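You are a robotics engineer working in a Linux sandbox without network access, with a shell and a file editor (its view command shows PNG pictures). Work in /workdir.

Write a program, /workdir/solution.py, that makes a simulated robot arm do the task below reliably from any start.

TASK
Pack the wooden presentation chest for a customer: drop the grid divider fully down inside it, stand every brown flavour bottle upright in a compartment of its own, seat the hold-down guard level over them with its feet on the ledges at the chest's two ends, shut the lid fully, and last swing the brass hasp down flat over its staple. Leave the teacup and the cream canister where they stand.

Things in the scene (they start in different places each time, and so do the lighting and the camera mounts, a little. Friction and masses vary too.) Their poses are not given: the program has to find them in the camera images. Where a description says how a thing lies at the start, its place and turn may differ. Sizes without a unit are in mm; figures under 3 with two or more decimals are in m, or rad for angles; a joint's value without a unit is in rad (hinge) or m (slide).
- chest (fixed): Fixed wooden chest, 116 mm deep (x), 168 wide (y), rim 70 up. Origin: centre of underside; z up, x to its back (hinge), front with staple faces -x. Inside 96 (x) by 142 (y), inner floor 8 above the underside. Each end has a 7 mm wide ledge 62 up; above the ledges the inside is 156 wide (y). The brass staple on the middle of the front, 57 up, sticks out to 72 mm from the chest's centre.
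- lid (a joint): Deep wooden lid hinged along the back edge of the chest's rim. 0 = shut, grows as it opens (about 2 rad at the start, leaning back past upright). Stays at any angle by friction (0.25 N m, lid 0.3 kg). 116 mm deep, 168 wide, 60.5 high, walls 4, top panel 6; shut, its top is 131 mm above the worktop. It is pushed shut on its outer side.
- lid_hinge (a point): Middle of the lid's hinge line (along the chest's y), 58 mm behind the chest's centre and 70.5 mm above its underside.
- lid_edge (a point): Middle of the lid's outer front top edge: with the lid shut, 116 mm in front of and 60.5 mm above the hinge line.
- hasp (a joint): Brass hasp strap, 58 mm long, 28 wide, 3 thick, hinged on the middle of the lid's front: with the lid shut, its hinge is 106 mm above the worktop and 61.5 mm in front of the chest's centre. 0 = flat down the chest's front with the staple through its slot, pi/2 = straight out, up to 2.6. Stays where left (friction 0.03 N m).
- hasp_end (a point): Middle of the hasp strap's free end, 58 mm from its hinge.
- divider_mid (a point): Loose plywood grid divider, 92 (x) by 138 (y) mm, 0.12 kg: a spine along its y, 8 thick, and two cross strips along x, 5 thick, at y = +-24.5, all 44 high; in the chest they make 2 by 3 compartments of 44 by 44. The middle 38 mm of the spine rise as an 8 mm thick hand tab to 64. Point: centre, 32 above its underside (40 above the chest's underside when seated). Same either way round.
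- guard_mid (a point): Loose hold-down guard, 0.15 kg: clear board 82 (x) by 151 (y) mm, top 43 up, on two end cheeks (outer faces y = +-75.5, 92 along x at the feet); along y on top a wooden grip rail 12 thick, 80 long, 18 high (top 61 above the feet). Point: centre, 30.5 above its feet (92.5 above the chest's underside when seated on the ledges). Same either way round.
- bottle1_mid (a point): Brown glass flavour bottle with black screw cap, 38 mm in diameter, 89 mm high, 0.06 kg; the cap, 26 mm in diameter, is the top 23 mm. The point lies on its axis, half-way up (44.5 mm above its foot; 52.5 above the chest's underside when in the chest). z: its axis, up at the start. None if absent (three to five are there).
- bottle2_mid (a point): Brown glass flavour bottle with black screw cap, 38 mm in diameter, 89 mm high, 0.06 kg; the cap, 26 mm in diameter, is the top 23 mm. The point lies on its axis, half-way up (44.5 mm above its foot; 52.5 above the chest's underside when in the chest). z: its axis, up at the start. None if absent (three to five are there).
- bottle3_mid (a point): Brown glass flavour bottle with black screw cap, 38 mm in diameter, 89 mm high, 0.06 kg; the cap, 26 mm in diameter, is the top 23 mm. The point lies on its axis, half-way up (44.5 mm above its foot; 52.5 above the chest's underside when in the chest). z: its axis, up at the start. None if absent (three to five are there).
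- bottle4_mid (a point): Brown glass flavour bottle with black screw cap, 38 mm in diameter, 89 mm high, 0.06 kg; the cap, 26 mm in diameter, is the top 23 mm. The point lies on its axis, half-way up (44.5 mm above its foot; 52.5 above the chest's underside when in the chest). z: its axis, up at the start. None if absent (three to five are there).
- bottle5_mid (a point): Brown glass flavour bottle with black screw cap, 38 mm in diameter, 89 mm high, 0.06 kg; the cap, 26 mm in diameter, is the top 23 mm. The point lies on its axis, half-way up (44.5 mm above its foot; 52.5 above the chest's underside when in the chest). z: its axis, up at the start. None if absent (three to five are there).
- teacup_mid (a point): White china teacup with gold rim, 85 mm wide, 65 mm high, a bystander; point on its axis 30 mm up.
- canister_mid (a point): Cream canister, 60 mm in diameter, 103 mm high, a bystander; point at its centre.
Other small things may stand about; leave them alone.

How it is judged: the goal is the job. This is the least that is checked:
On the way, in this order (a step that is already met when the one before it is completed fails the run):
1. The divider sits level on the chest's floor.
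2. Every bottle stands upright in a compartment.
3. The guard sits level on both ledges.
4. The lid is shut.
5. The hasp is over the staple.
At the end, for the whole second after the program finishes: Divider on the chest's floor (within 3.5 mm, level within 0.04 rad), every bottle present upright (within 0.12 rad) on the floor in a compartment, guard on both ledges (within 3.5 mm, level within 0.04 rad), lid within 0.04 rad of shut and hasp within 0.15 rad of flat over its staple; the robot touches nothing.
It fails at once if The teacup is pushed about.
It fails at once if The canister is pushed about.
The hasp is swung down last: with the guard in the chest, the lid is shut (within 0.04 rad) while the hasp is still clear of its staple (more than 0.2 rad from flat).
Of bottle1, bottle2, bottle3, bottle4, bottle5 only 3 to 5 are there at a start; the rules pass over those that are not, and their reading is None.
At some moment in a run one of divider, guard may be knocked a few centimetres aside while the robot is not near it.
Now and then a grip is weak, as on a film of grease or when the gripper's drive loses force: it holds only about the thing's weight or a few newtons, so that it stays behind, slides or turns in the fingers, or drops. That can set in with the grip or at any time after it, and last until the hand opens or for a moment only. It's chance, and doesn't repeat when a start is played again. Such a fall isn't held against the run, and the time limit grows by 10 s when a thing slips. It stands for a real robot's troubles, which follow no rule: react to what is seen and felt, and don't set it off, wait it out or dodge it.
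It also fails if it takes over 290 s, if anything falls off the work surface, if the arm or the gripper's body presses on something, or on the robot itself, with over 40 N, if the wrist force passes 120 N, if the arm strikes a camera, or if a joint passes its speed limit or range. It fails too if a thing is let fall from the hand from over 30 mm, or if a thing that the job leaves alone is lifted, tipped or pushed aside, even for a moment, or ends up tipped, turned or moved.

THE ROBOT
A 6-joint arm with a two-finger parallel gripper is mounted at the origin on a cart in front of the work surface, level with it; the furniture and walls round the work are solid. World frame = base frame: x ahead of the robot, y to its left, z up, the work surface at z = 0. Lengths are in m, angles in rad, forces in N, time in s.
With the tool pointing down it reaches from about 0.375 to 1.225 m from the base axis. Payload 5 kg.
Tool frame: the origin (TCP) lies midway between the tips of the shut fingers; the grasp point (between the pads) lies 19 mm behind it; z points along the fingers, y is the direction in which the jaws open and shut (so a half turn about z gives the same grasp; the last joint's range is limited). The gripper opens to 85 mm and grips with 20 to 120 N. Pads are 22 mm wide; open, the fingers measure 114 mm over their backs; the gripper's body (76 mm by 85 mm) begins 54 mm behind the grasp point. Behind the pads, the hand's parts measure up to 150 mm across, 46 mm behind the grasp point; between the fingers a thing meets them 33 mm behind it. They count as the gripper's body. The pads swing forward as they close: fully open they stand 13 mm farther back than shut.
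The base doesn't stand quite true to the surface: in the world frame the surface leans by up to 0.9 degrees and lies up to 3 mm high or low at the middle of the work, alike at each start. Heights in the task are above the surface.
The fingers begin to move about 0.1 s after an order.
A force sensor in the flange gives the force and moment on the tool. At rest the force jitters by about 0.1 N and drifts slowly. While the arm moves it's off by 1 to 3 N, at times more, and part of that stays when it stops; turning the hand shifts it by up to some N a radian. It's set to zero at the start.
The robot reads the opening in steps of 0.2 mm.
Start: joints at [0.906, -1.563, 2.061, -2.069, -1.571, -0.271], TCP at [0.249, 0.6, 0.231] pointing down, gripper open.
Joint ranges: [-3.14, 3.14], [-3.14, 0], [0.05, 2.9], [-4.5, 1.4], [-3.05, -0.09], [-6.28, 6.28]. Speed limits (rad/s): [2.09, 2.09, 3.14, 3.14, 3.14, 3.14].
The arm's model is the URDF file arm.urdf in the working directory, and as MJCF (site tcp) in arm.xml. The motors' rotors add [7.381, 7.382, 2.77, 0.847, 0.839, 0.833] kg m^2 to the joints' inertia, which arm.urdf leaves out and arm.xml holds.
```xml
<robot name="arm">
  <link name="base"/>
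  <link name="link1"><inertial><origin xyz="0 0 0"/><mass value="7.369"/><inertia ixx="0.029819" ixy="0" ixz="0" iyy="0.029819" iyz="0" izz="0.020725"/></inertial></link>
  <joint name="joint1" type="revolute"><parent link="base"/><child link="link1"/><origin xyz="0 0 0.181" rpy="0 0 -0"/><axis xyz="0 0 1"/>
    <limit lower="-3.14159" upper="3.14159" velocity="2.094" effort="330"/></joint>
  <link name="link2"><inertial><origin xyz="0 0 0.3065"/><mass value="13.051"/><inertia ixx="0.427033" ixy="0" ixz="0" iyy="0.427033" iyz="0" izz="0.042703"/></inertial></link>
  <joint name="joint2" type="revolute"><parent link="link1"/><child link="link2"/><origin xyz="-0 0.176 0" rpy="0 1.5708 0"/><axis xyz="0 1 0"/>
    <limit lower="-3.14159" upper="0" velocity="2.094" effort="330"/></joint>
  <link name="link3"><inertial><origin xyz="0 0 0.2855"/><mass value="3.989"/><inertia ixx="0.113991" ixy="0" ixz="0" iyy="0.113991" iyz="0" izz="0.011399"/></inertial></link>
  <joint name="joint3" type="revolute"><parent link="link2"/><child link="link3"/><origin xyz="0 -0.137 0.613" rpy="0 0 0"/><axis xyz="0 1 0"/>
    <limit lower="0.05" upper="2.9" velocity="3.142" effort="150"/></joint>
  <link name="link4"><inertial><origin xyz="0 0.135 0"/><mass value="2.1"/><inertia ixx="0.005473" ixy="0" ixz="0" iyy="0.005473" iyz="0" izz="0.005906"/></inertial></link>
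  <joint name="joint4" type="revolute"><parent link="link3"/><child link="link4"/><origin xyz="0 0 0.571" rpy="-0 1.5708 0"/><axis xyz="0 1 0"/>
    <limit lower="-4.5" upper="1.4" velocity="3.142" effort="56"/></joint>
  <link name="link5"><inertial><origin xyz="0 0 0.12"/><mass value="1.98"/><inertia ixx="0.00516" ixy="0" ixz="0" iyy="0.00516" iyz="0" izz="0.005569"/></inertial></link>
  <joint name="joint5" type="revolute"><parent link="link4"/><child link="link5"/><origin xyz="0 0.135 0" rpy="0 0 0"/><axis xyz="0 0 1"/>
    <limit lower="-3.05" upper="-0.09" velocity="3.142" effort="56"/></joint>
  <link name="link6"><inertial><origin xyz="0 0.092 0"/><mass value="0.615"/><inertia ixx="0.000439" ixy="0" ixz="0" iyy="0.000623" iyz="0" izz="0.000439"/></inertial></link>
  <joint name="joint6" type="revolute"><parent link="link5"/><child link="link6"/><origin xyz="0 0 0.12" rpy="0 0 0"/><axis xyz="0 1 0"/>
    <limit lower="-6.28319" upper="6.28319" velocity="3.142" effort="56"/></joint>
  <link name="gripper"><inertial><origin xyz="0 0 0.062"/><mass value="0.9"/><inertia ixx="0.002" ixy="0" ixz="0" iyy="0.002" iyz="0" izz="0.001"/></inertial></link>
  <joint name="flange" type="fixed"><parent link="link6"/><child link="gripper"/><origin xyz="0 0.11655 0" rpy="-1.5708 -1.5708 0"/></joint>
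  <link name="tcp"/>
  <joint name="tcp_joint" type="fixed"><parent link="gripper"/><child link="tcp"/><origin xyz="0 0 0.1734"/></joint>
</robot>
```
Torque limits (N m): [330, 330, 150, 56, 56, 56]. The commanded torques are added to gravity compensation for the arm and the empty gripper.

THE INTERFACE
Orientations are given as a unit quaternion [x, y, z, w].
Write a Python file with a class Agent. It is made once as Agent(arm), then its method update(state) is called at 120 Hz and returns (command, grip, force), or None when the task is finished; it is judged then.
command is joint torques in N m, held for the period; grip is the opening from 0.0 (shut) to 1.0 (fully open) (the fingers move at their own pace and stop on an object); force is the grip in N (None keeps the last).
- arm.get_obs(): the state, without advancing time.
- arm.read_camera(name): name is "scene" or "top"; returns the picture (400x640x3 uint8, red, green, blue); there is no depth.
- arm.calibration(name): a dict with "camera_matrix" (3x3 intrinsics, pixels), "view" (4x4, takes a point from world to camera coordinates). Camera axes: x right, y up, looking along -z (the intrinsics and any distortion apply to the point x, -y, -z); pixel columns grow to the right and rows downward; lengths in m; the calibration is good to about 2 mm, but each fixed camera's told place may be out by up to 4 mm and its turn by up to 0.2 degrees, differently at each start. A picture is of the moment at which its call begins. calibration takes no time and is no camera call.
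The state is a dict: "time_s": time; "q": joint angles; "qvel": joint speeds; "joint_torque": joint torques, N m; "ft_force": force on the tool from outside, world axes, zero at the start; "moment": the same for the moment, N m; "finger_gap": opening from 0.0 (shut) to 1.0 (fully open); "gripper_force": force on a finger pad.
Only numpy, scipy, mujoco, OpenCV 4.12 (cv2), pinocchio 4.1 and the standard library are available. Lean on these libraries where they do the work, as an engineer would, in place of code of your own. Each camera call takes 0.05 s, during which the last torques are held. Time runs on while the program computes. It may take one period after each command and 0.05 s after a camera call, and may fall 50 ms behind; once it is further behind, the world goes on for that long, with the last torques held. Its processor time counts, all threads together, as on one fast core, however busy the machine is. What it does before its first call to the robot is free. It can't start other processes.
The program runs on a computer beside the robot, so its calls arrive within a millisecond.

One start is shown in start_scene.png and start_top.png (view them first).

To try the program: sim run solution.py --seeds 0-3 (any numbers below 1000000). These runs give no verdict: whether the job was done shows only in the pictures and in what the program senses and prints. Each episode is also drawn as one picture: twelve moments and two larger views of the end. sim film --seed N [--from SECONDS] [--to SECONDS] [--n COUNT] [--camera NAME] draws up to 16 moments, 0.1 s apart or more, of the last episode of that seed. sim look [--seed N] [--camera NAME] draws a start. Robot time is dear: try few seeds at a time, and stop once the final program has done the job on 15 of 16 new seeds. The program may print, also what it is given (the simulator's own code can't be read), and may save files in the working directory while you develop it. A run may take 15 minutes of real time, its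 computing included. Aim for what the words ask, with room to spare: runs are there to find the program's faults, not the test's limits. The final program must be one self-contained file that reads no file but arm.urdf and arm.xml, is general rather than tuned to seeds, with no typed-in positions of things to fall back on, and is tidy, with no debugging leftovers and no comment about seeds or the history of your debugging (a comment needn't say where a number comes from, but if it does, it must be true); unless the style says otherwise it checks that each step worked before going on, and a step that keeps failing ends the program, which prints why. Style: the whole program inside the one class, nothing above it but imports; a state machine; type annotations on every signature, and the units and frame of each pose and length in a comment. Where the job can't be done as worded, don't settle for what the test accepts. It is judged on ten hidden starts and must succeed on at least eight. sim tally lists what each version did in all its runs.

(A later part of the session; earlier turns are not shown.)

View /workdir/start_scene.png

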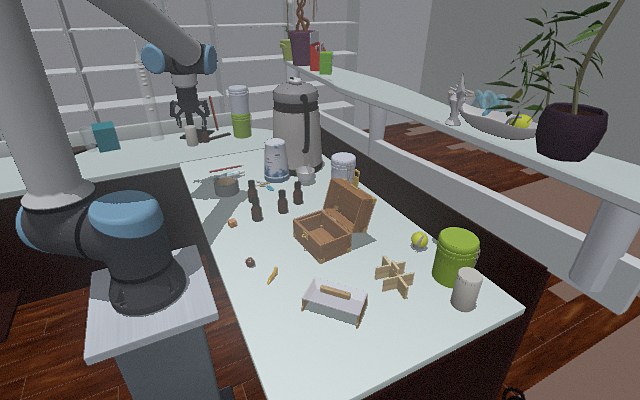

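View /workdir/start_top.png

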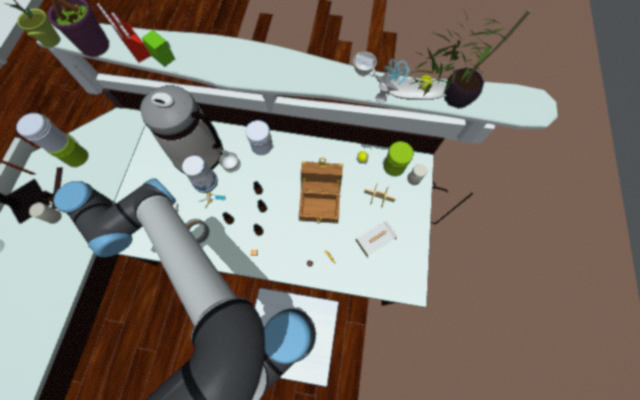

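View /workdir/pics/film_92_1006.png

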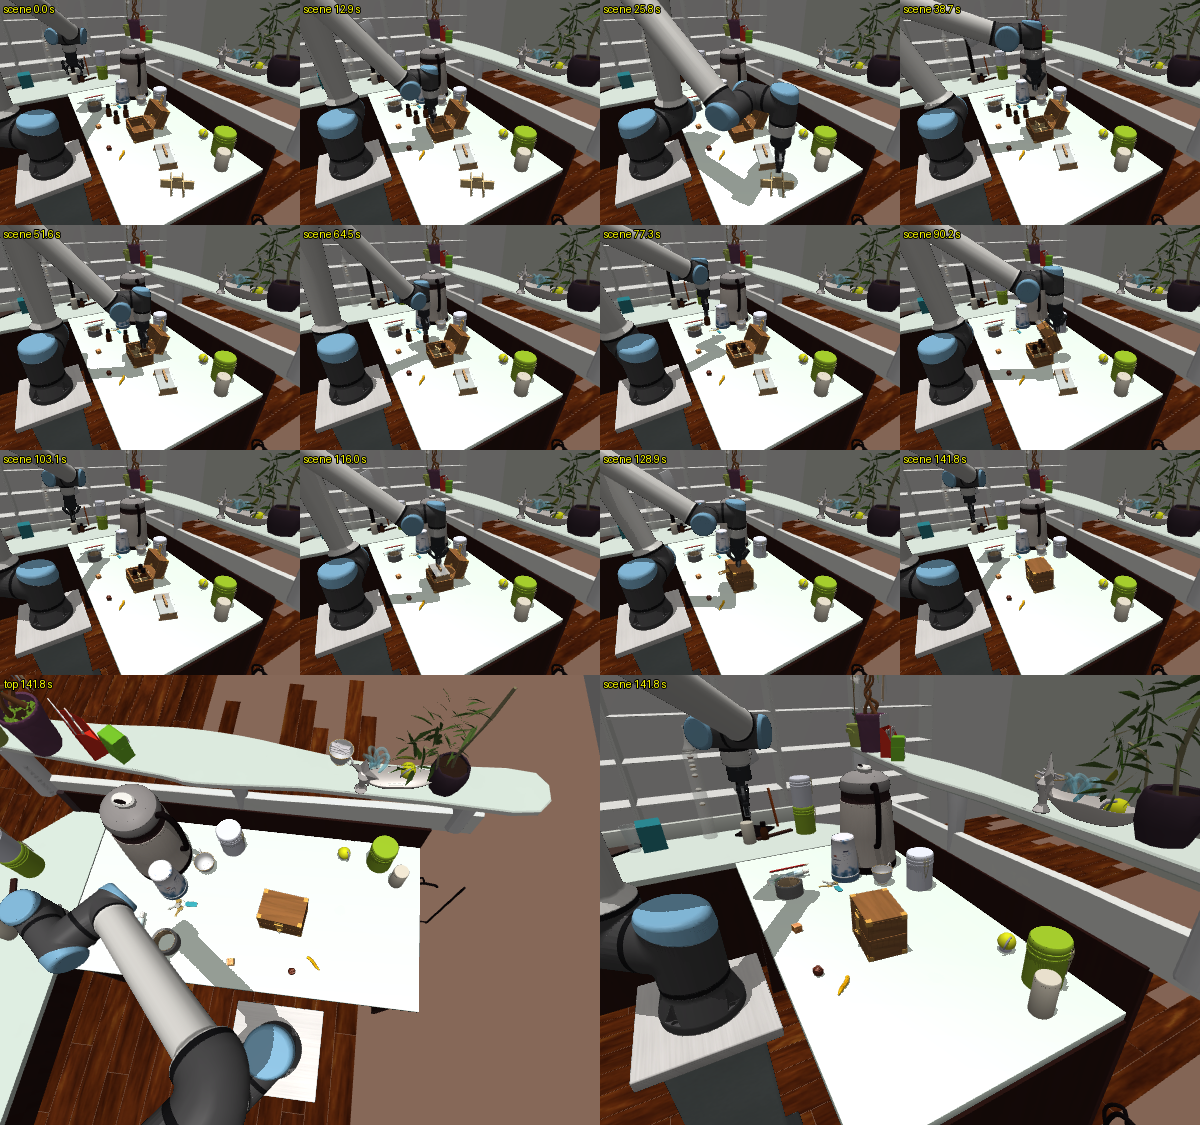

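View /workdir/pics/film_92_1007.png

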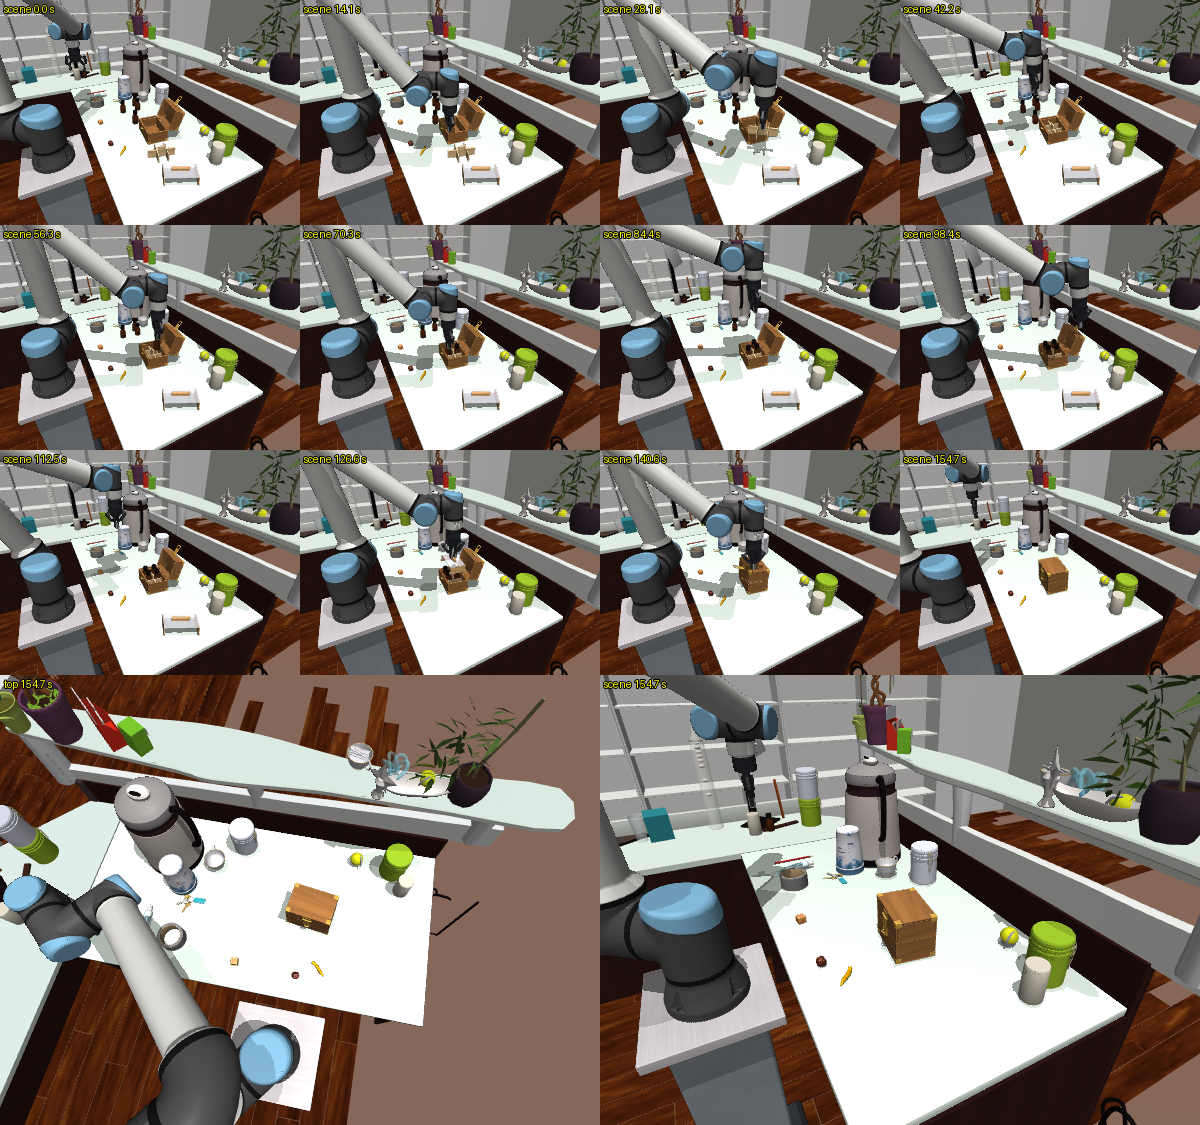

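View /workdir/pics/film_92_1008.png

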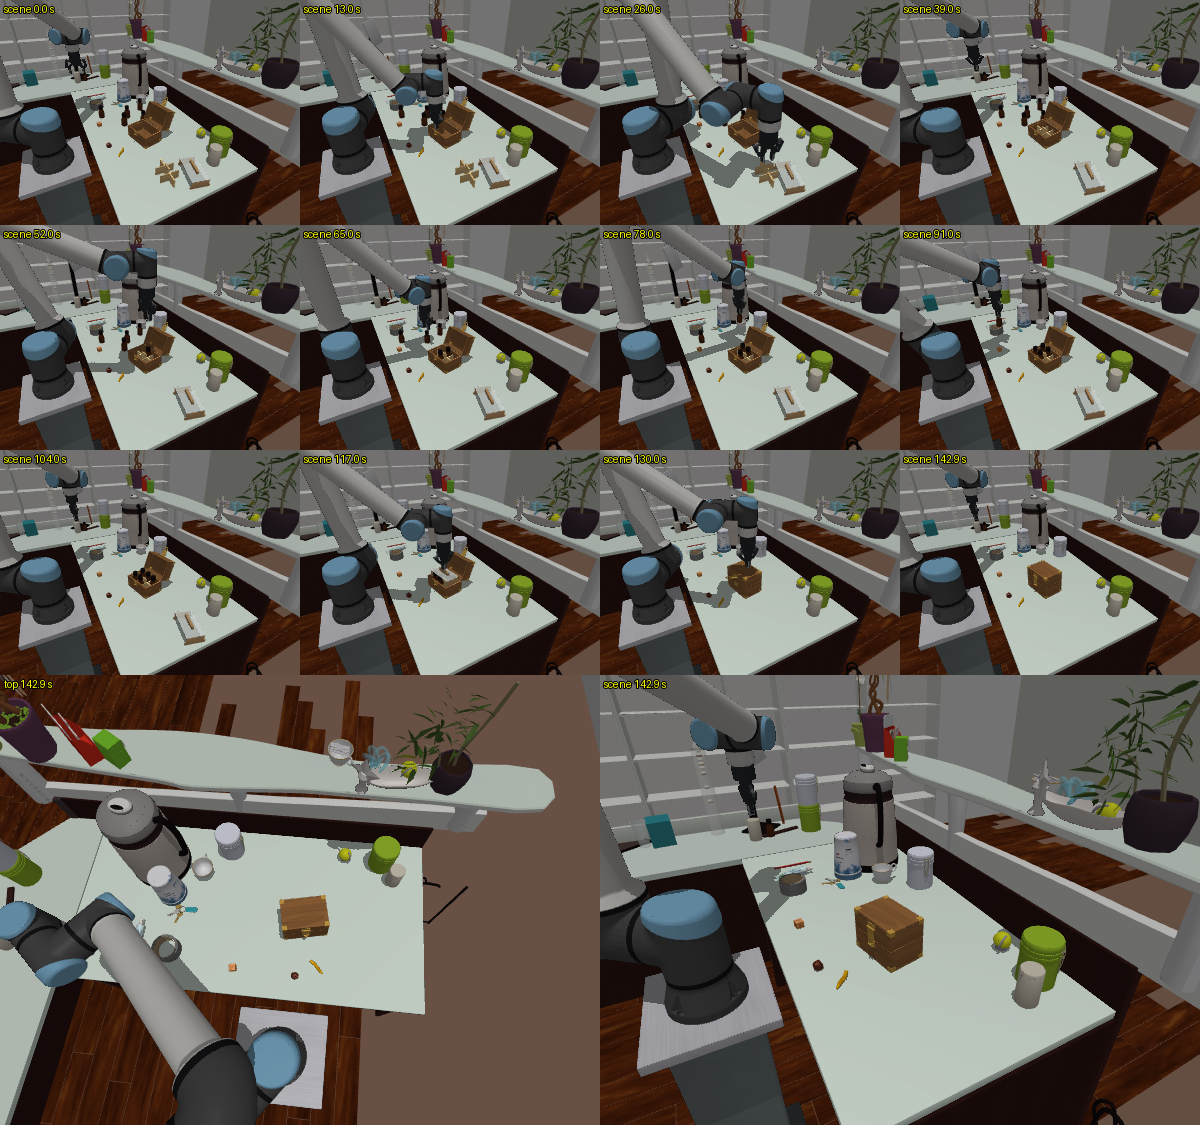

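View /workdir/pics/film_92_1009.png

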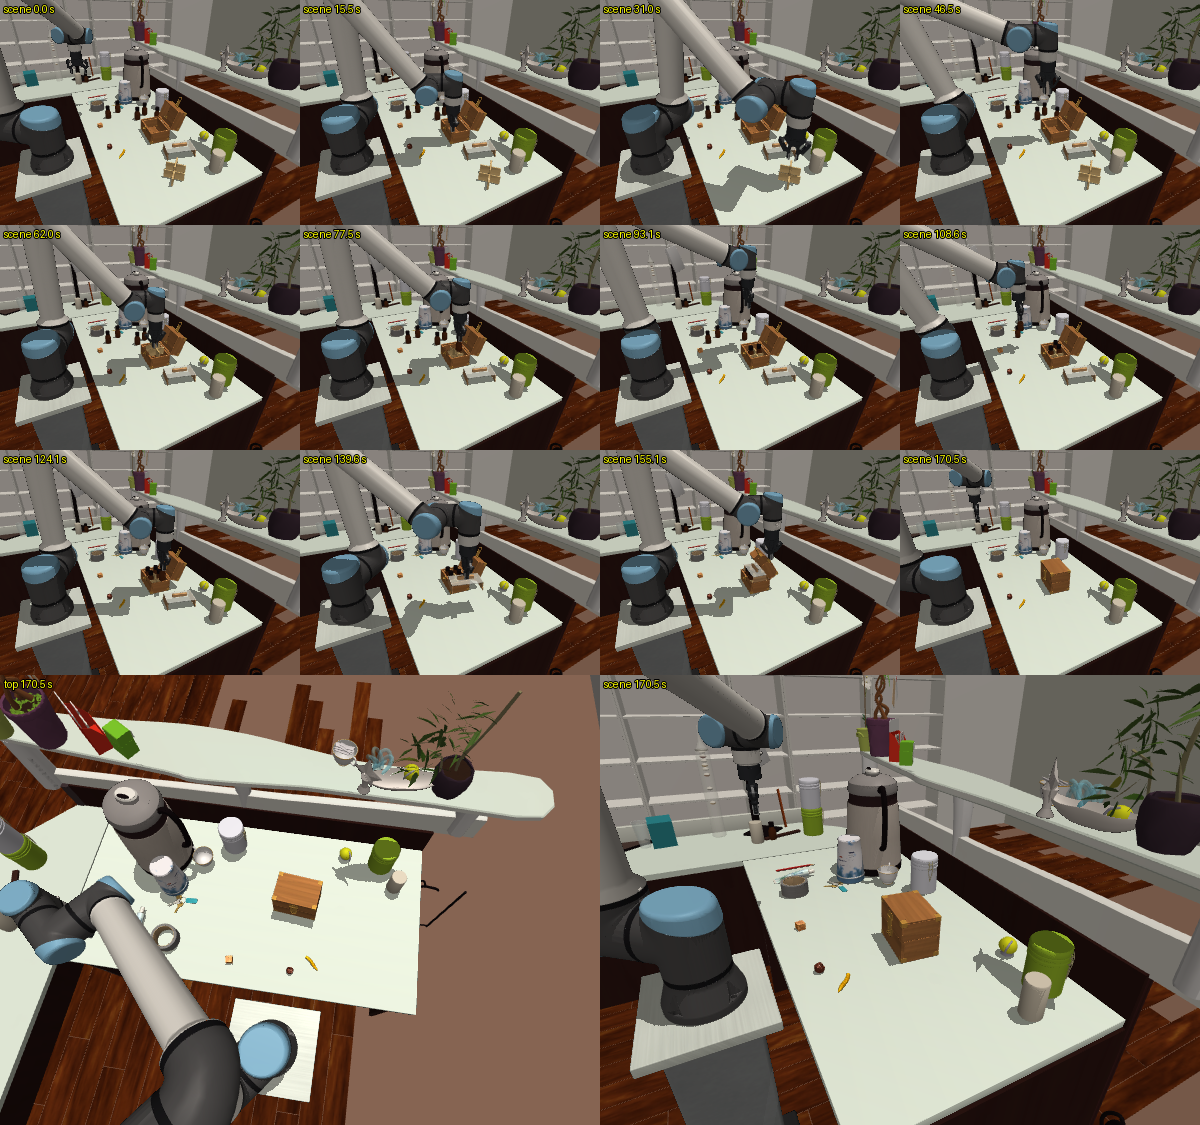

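```bash
cd /workdir && sim run solution.py --seeds 1010-1015; sim tally | tail -30
```

```text
seed 1010: ran (150.0 s, 6.57 s of it while the program computed)
  peaks (forces smoothed over 0.04 s; joint_speed as a share of its limit): {'wrist_N': 14.03, 'joint_speed': 0.68}
  printed:
    54.8 s, pack: the grip on the bottle weakened
    Chest packed with 4 bottles and fastened after 148.4 s.
seed 1011: ran (155.85 s, 6.03 s of it while the program computed)
  peaks (forces smoothed over 0.04 s; joint_speed as a share of its limit): {'wrist_N': 17.83, 'joint_speed': 0.69}
  printed:
    109.4 s, pack: the grip on the guard weakened
    Chest packed with 4 bottles and fastened after 154.3 s.
seed 1012: ran (158.42 s, 8.07 s of it while the program computed)
  peaks (forces smoothed over 0.04 s; joint_speed as a share of its limit): {'wrist_N': 15.91, 'joint_speed': 0.69}
  printed:
    27.3 s, pack: the grip on the divider weakened
    Chest packed with 4 bottles and fastened after 156.9 s.
seed 1013: ran (137.65 s, 3.9 s of it while the program computed)
  peaks (forces smoothed over 0.04 s; joint_speed as a share of its limit): {'wrist_N': 14.79, 'joint_speed': 0.68}
  printed:
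    Chest packed with 5 bottles and fastened after 136.1 s.
seed 1014: ran (138.16 s, 4.1 s of it while the program computed)
  peaks (forces smoothed over 0.04 s; joint_speed as a share of its limit): {'wrist_N': 15.26, 'joint_speed': 0.68}
  printed:
    Chest packed with 4 bottles and fastened after 136.6 s.
seed 1015: ran (139.67 s, 17.25 s of it while the program computed)
  peaks (forces smoothed over 0.04 s; joint_speed as a share of its limit): {'wrist_N': 15.34, 'joint_speed': 0.68}
  printed:
    25.2 s, pack: the grip on the divider weakened
    124.8 s, review: the guard is not to be seen
    127.5 s, review: the guard is not to be seen
    130.2 s, review: the guard is not to be seen
    133.1 s, review: the guard is not to be seen
    135.8 s, review: the guard is not to be seen
    Giving up: 'review' failed 5 times running, last because the guard is not to be seen.
seed 1010 drawn, picture: /workdir/pics/film_98_1010.png
seed 1011 drawn, picture: /workdir/pics/film_98_1011.png
seed 1012 drawn, picture: /workdir/pics/film_98_1012.png
seed 1013 drawn, picture: /workdir/pics/film_98_1013.png
seed 1014 drawn, picture: /workdir/pics/film_98_1014.png
seed 1015 drawn, picture: /workdir/pics/film_98_1015.png
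6 run
version 1, grab.py: 2 runs, on seeds 0-1; peak wrist force 0 N, highest fall 0 mm, largest shift of a thing to be left alone 0 mm
version 2, grab.py: 50 runs, on seeds 0-23,100,104,106,108,110-111,115,121,123,128,133,138,140-141,146,150-151,155,157,159,203,208,227,235,241,258; peak wrist force 0 N, highest fall 0 mm, largest shift of a thing to be left alone 0 mm
version 3, t1.py: 1 runs, on seeds 0; peak wrist force 1 N, highest fall 0 mm, largest shift of a thing to be left alone 0 mm
version 4, dbg.py: 1 runs, on seeds 0; peak wrist force 16 N, highest fall 0 mm, largest shift of a thing to be left alone 0 mm
version 5, dbg.py: 4 runs, on seeds 0-3; peak wrist force 17 N, highest fall 0 mm, largest shift of a thing to be left alone 0 mm
version 6, dbg.py: 4 runs, on seeds 2,12,115,235; peak wrist force 16 N, highest fall 0 mm, largest shift of a thing to be left alone 0 mm
version 7, dbg.py: 3 runs, on seeds 5,8,10; peak wrist force 38 N, highest fall 35 mm, largest shift of a thing to be left alone 0 mm
version 8, dbg.py: 2 runs, on seeds 5,10; peak wrist force 40 N, highest fall 28 mm, largest shift of a thing to be left alone 0 mm
version 9, dbg.py: 8 runs, on seeds 11,17-18,20,23,108,146,227; peak wrist force 45 N, highest fall 0 mm, largest shift of a thing to be left alone 0 mm
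version 10, dbg.py: 4 runs, on seeds 18,22,137,227; peak wrist force 17 N, highest fall 0 mm, largest shift of a thing to be left alone 0 mm
version 11, dbg.py: 3 runs, on seeds 8-9,15; peak wrist force 16 N, highest fall 12 mm, largest shift of a thing to be left alone 0 mm
version 12, solution.py as it stands: 16 runs, on seeds 1000-1015; peak wrist force 18 N, highest fall 848 mm, largest shift of a thing to be left alone 0 mm
```

View /workdir/pics/film_98_1015.png

View /workdir/pics/film_98_1010.png

View /workdir/pics/film_98_1011.png

View /workdir/pics/film_98_1012.png

View /workdir/pics/film_98_1013.png

View /workdir/pics/film_98_1014.png

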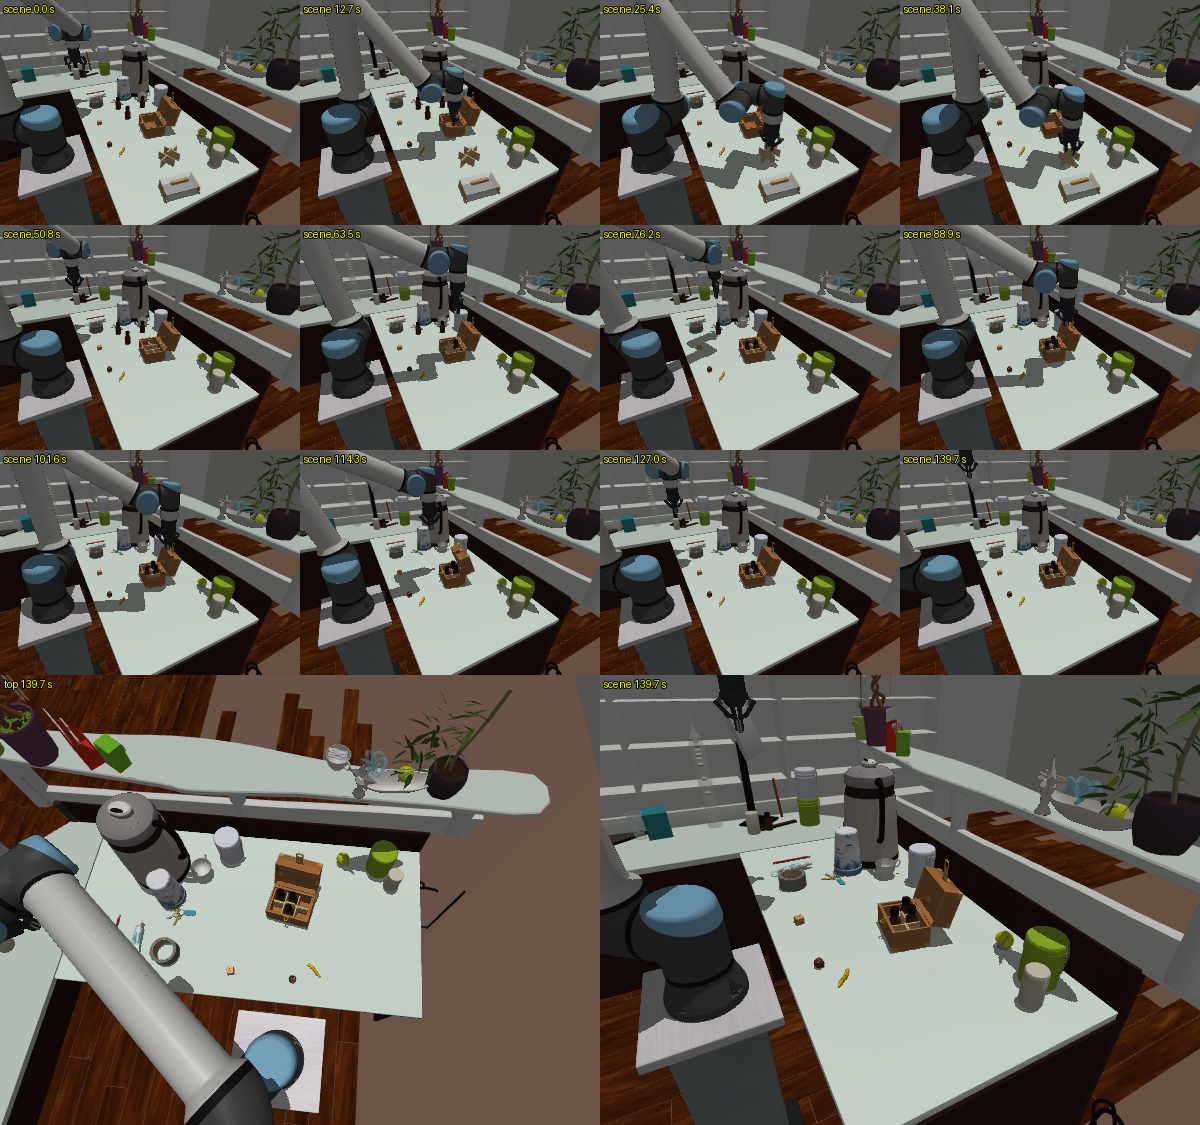

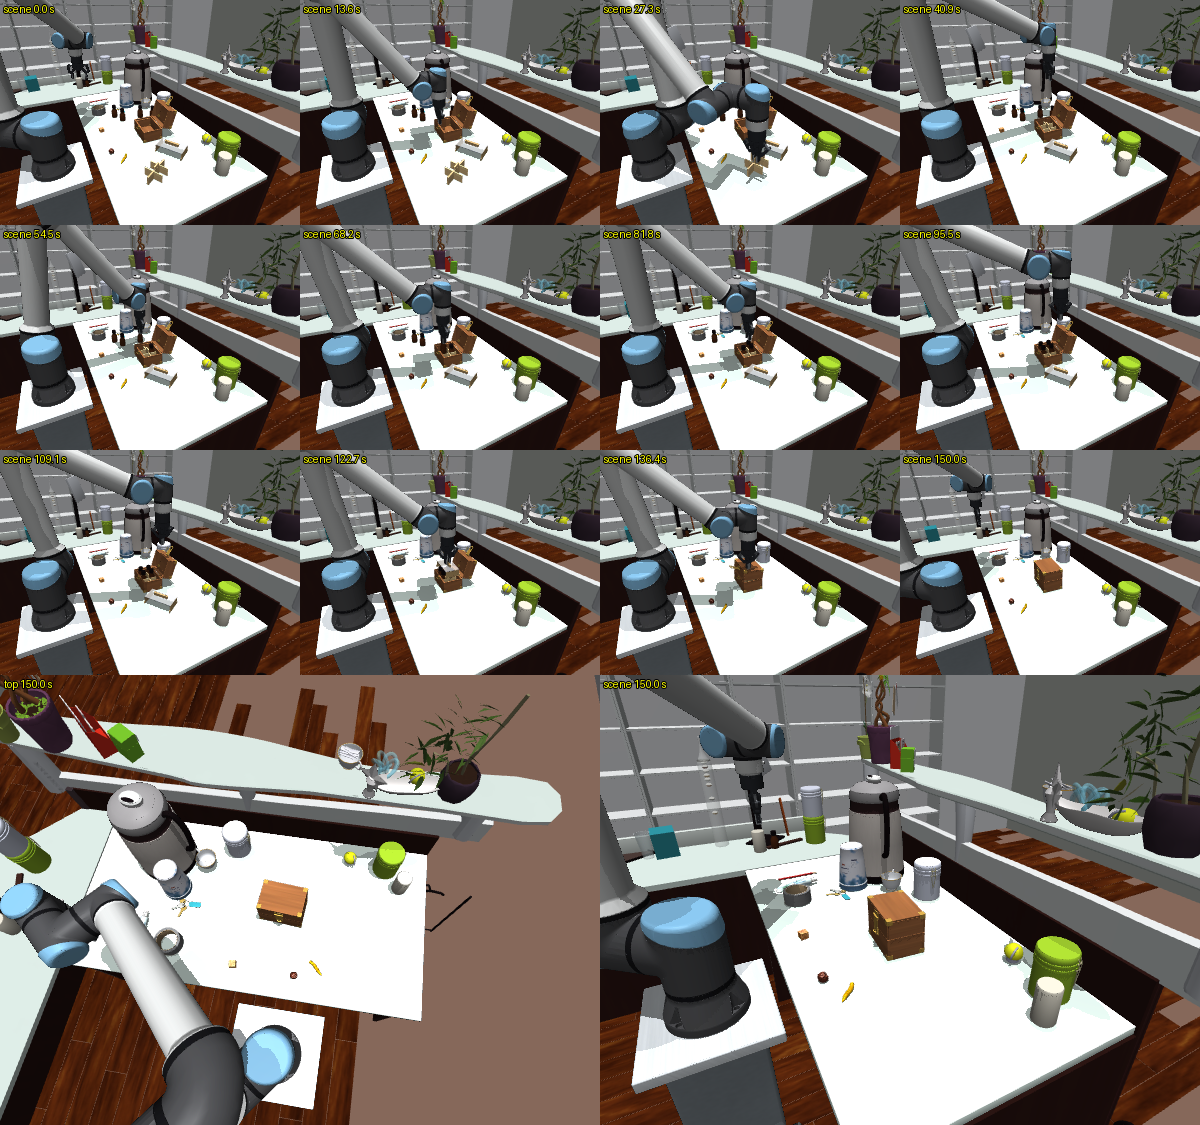

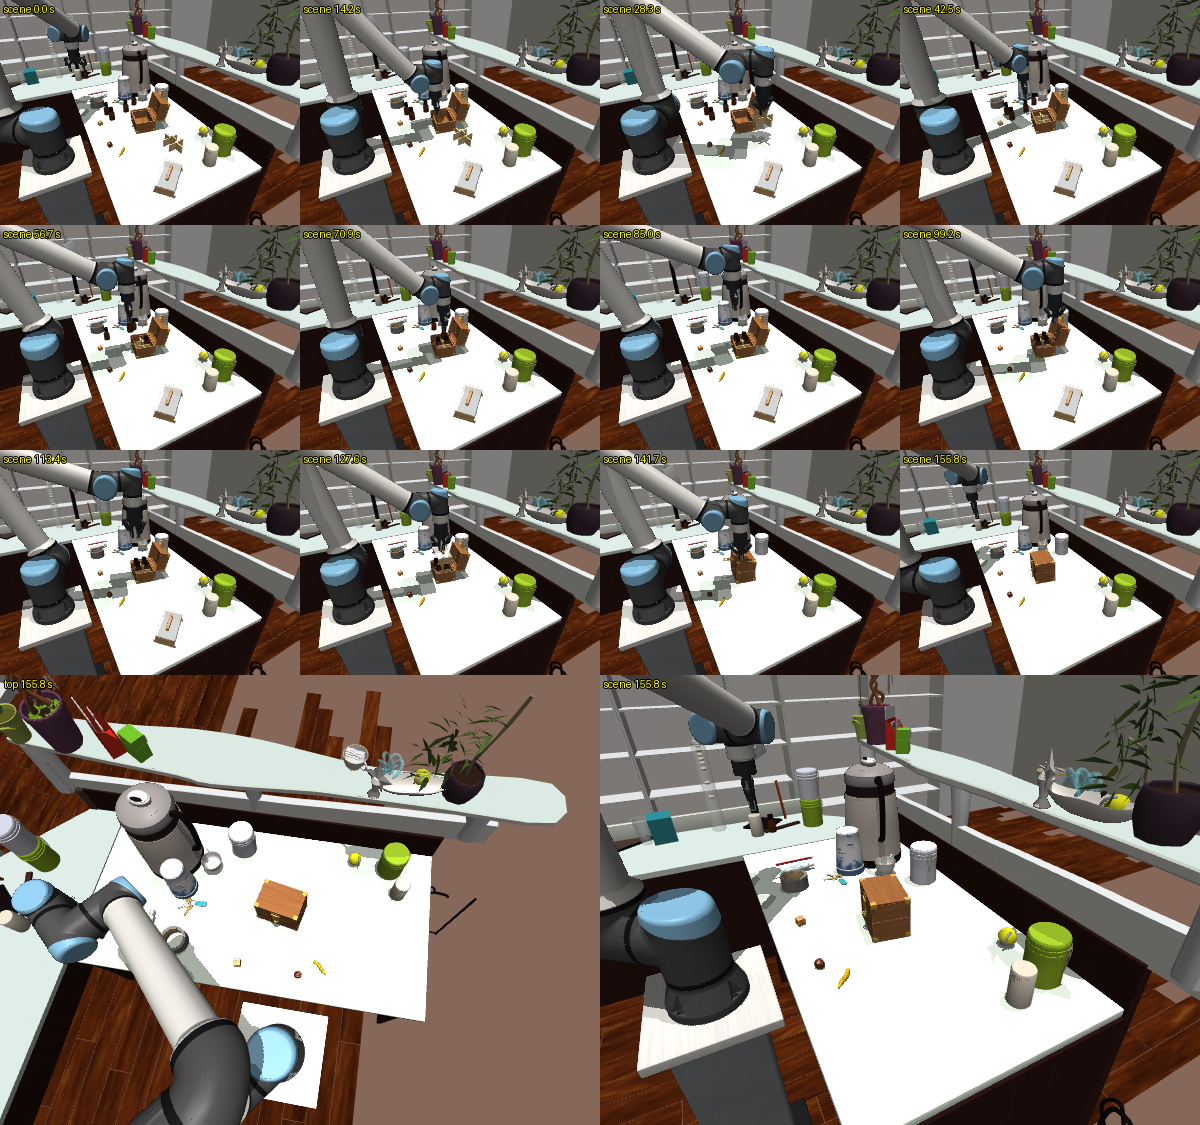

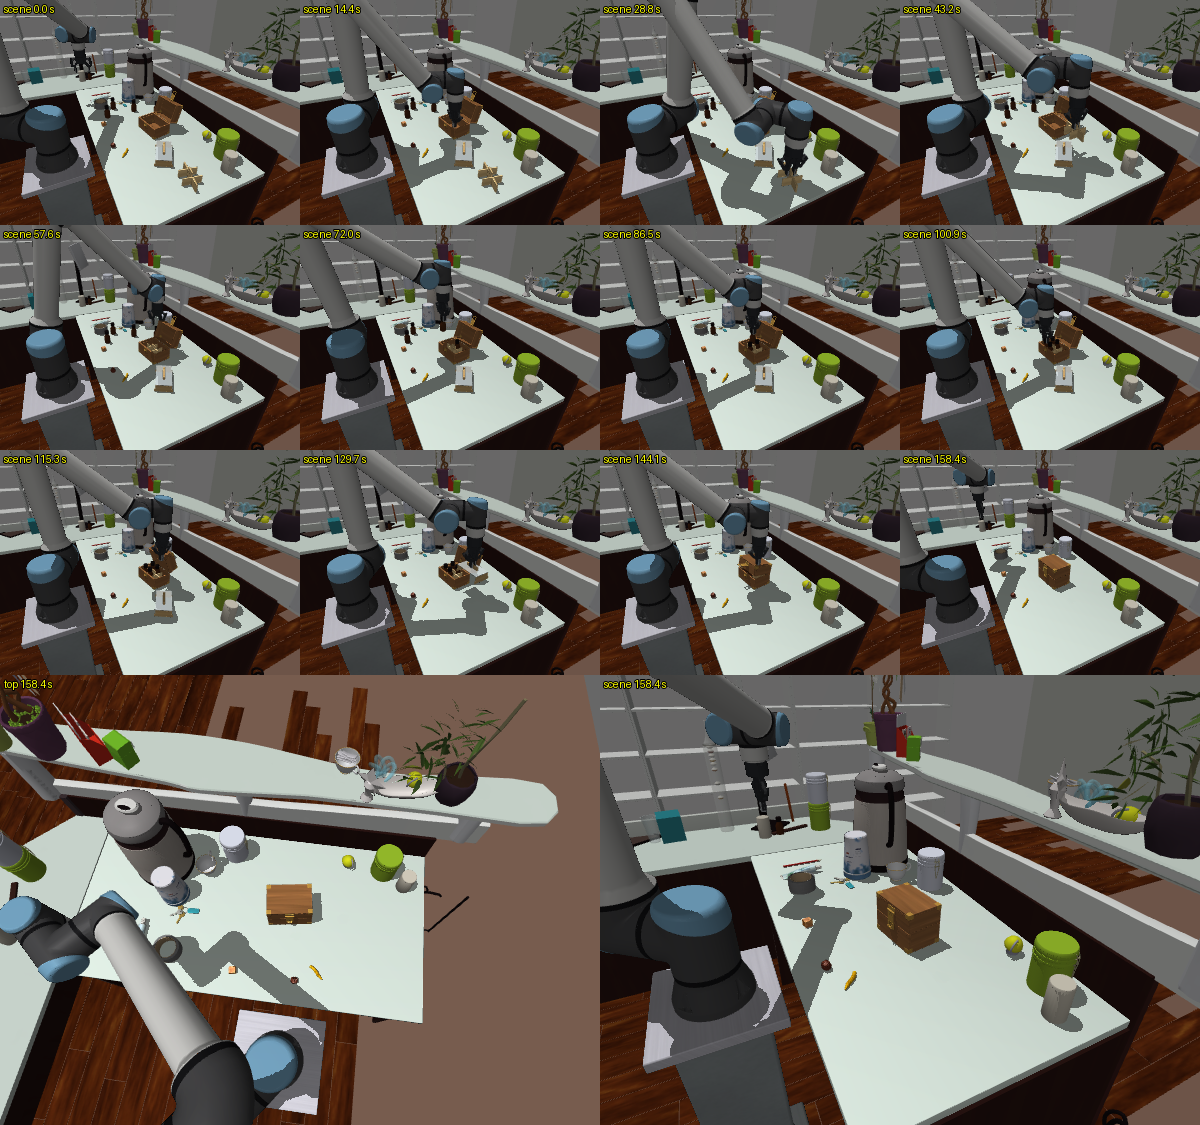

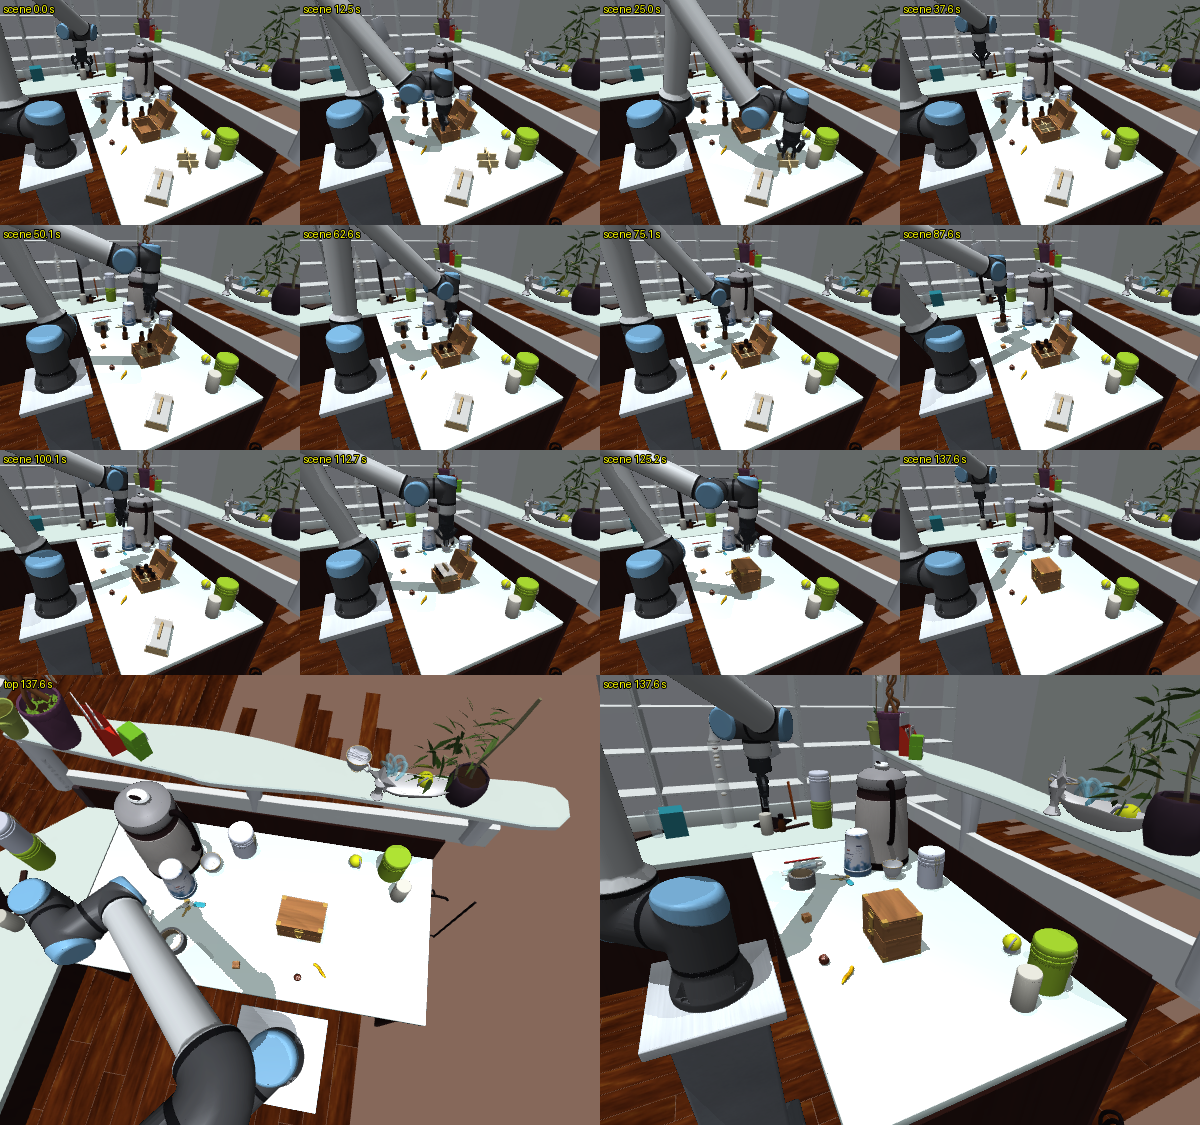

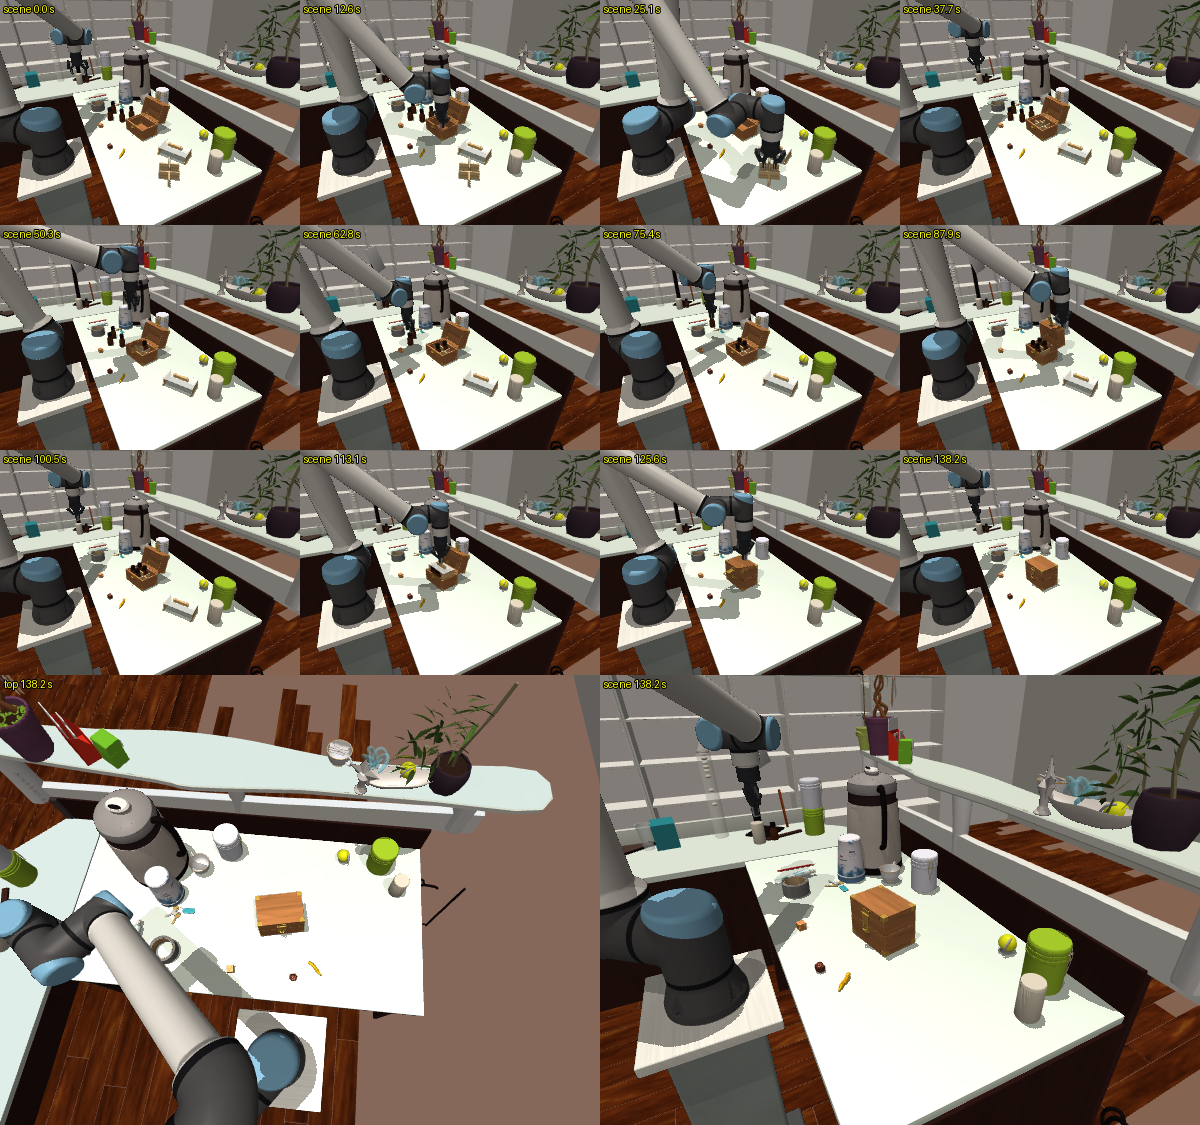

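```bash
cd /workdir && sim film --seed 1015 --from 37 --to 52 --n 16 --camera scene
```

```text
picture: /workdir/pics/part_4_1015.png
```

View /workdir/pics/part_4_1015.png

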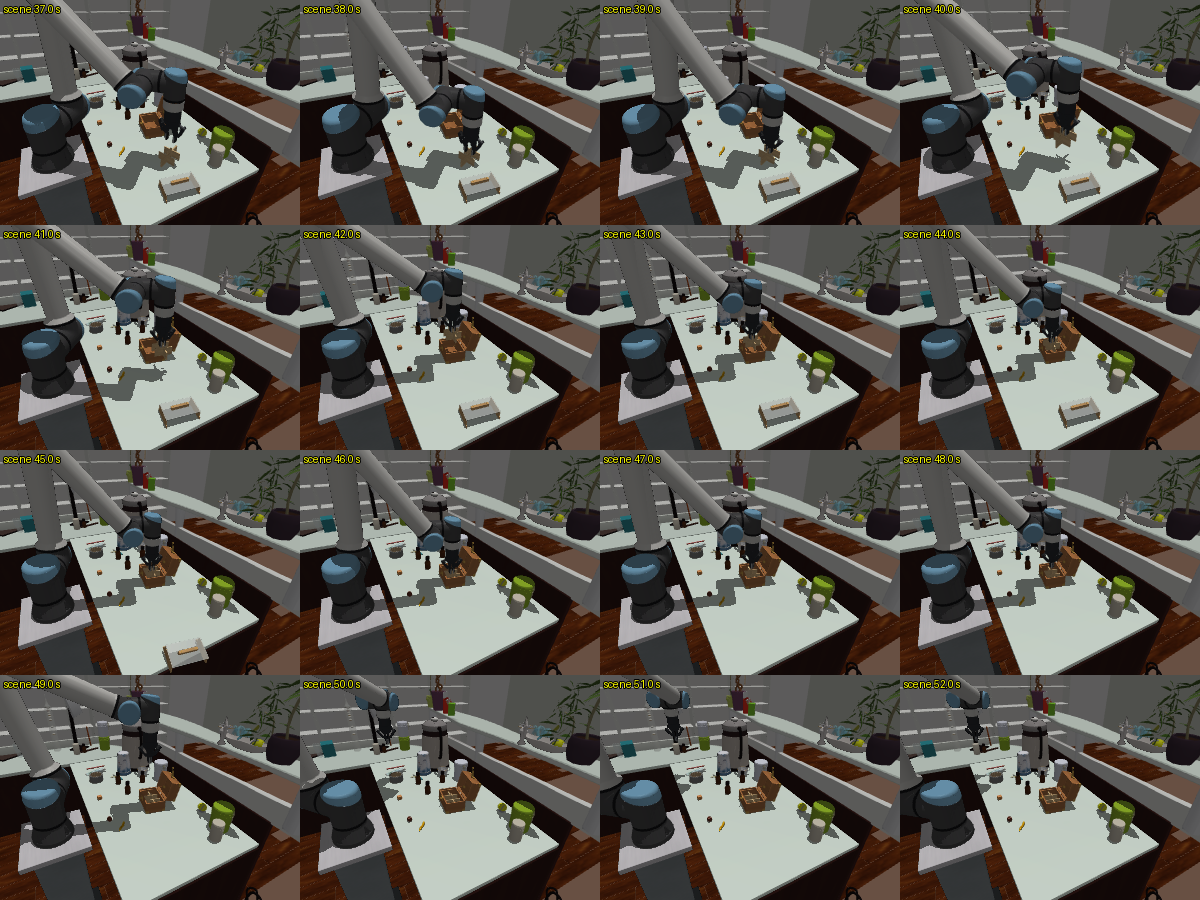

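```bash
cd /workdir && sim film --seed 1015 --from 44 --to 45.5 --n 16 --camera top
```

```text
picture: /workdir/pics/part_5_1015.png
```

View /workdir/pics/part_5_1015.png

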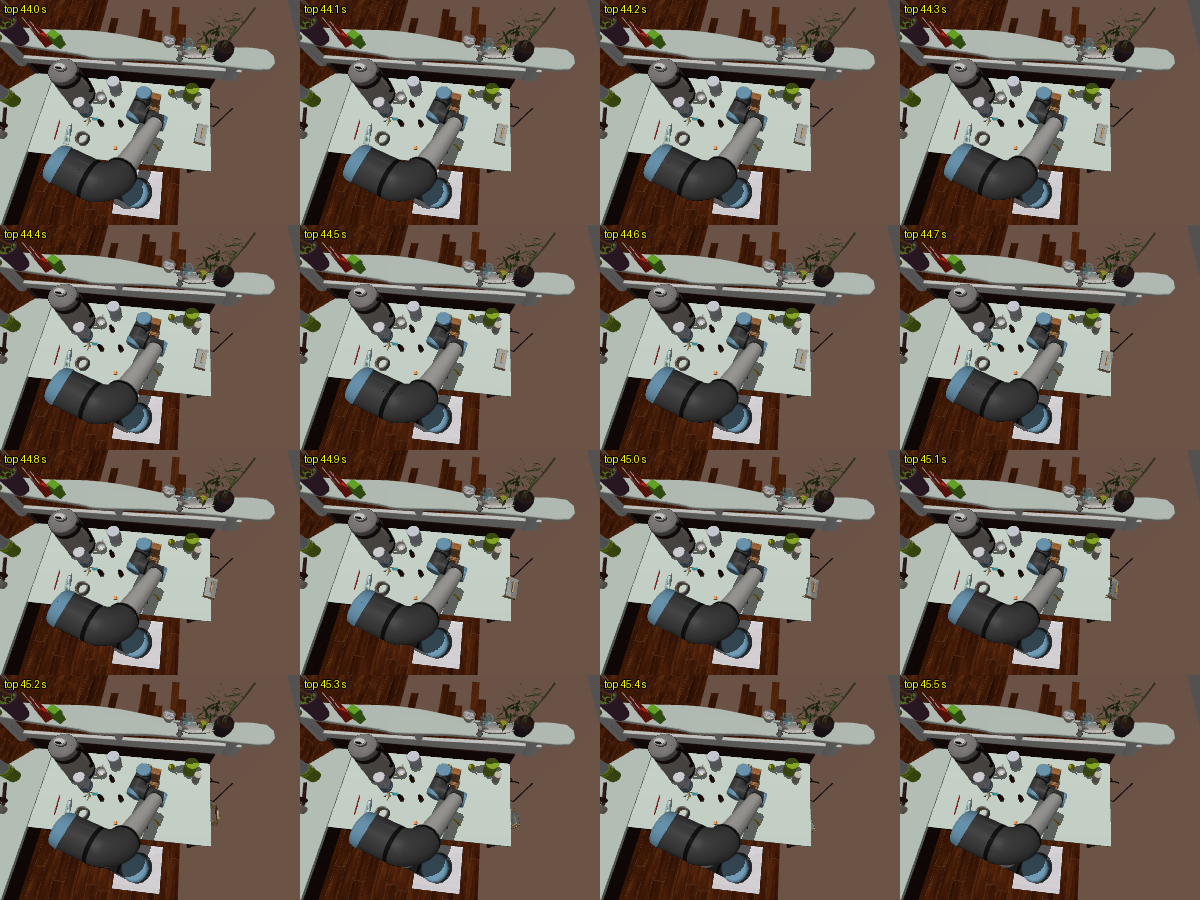

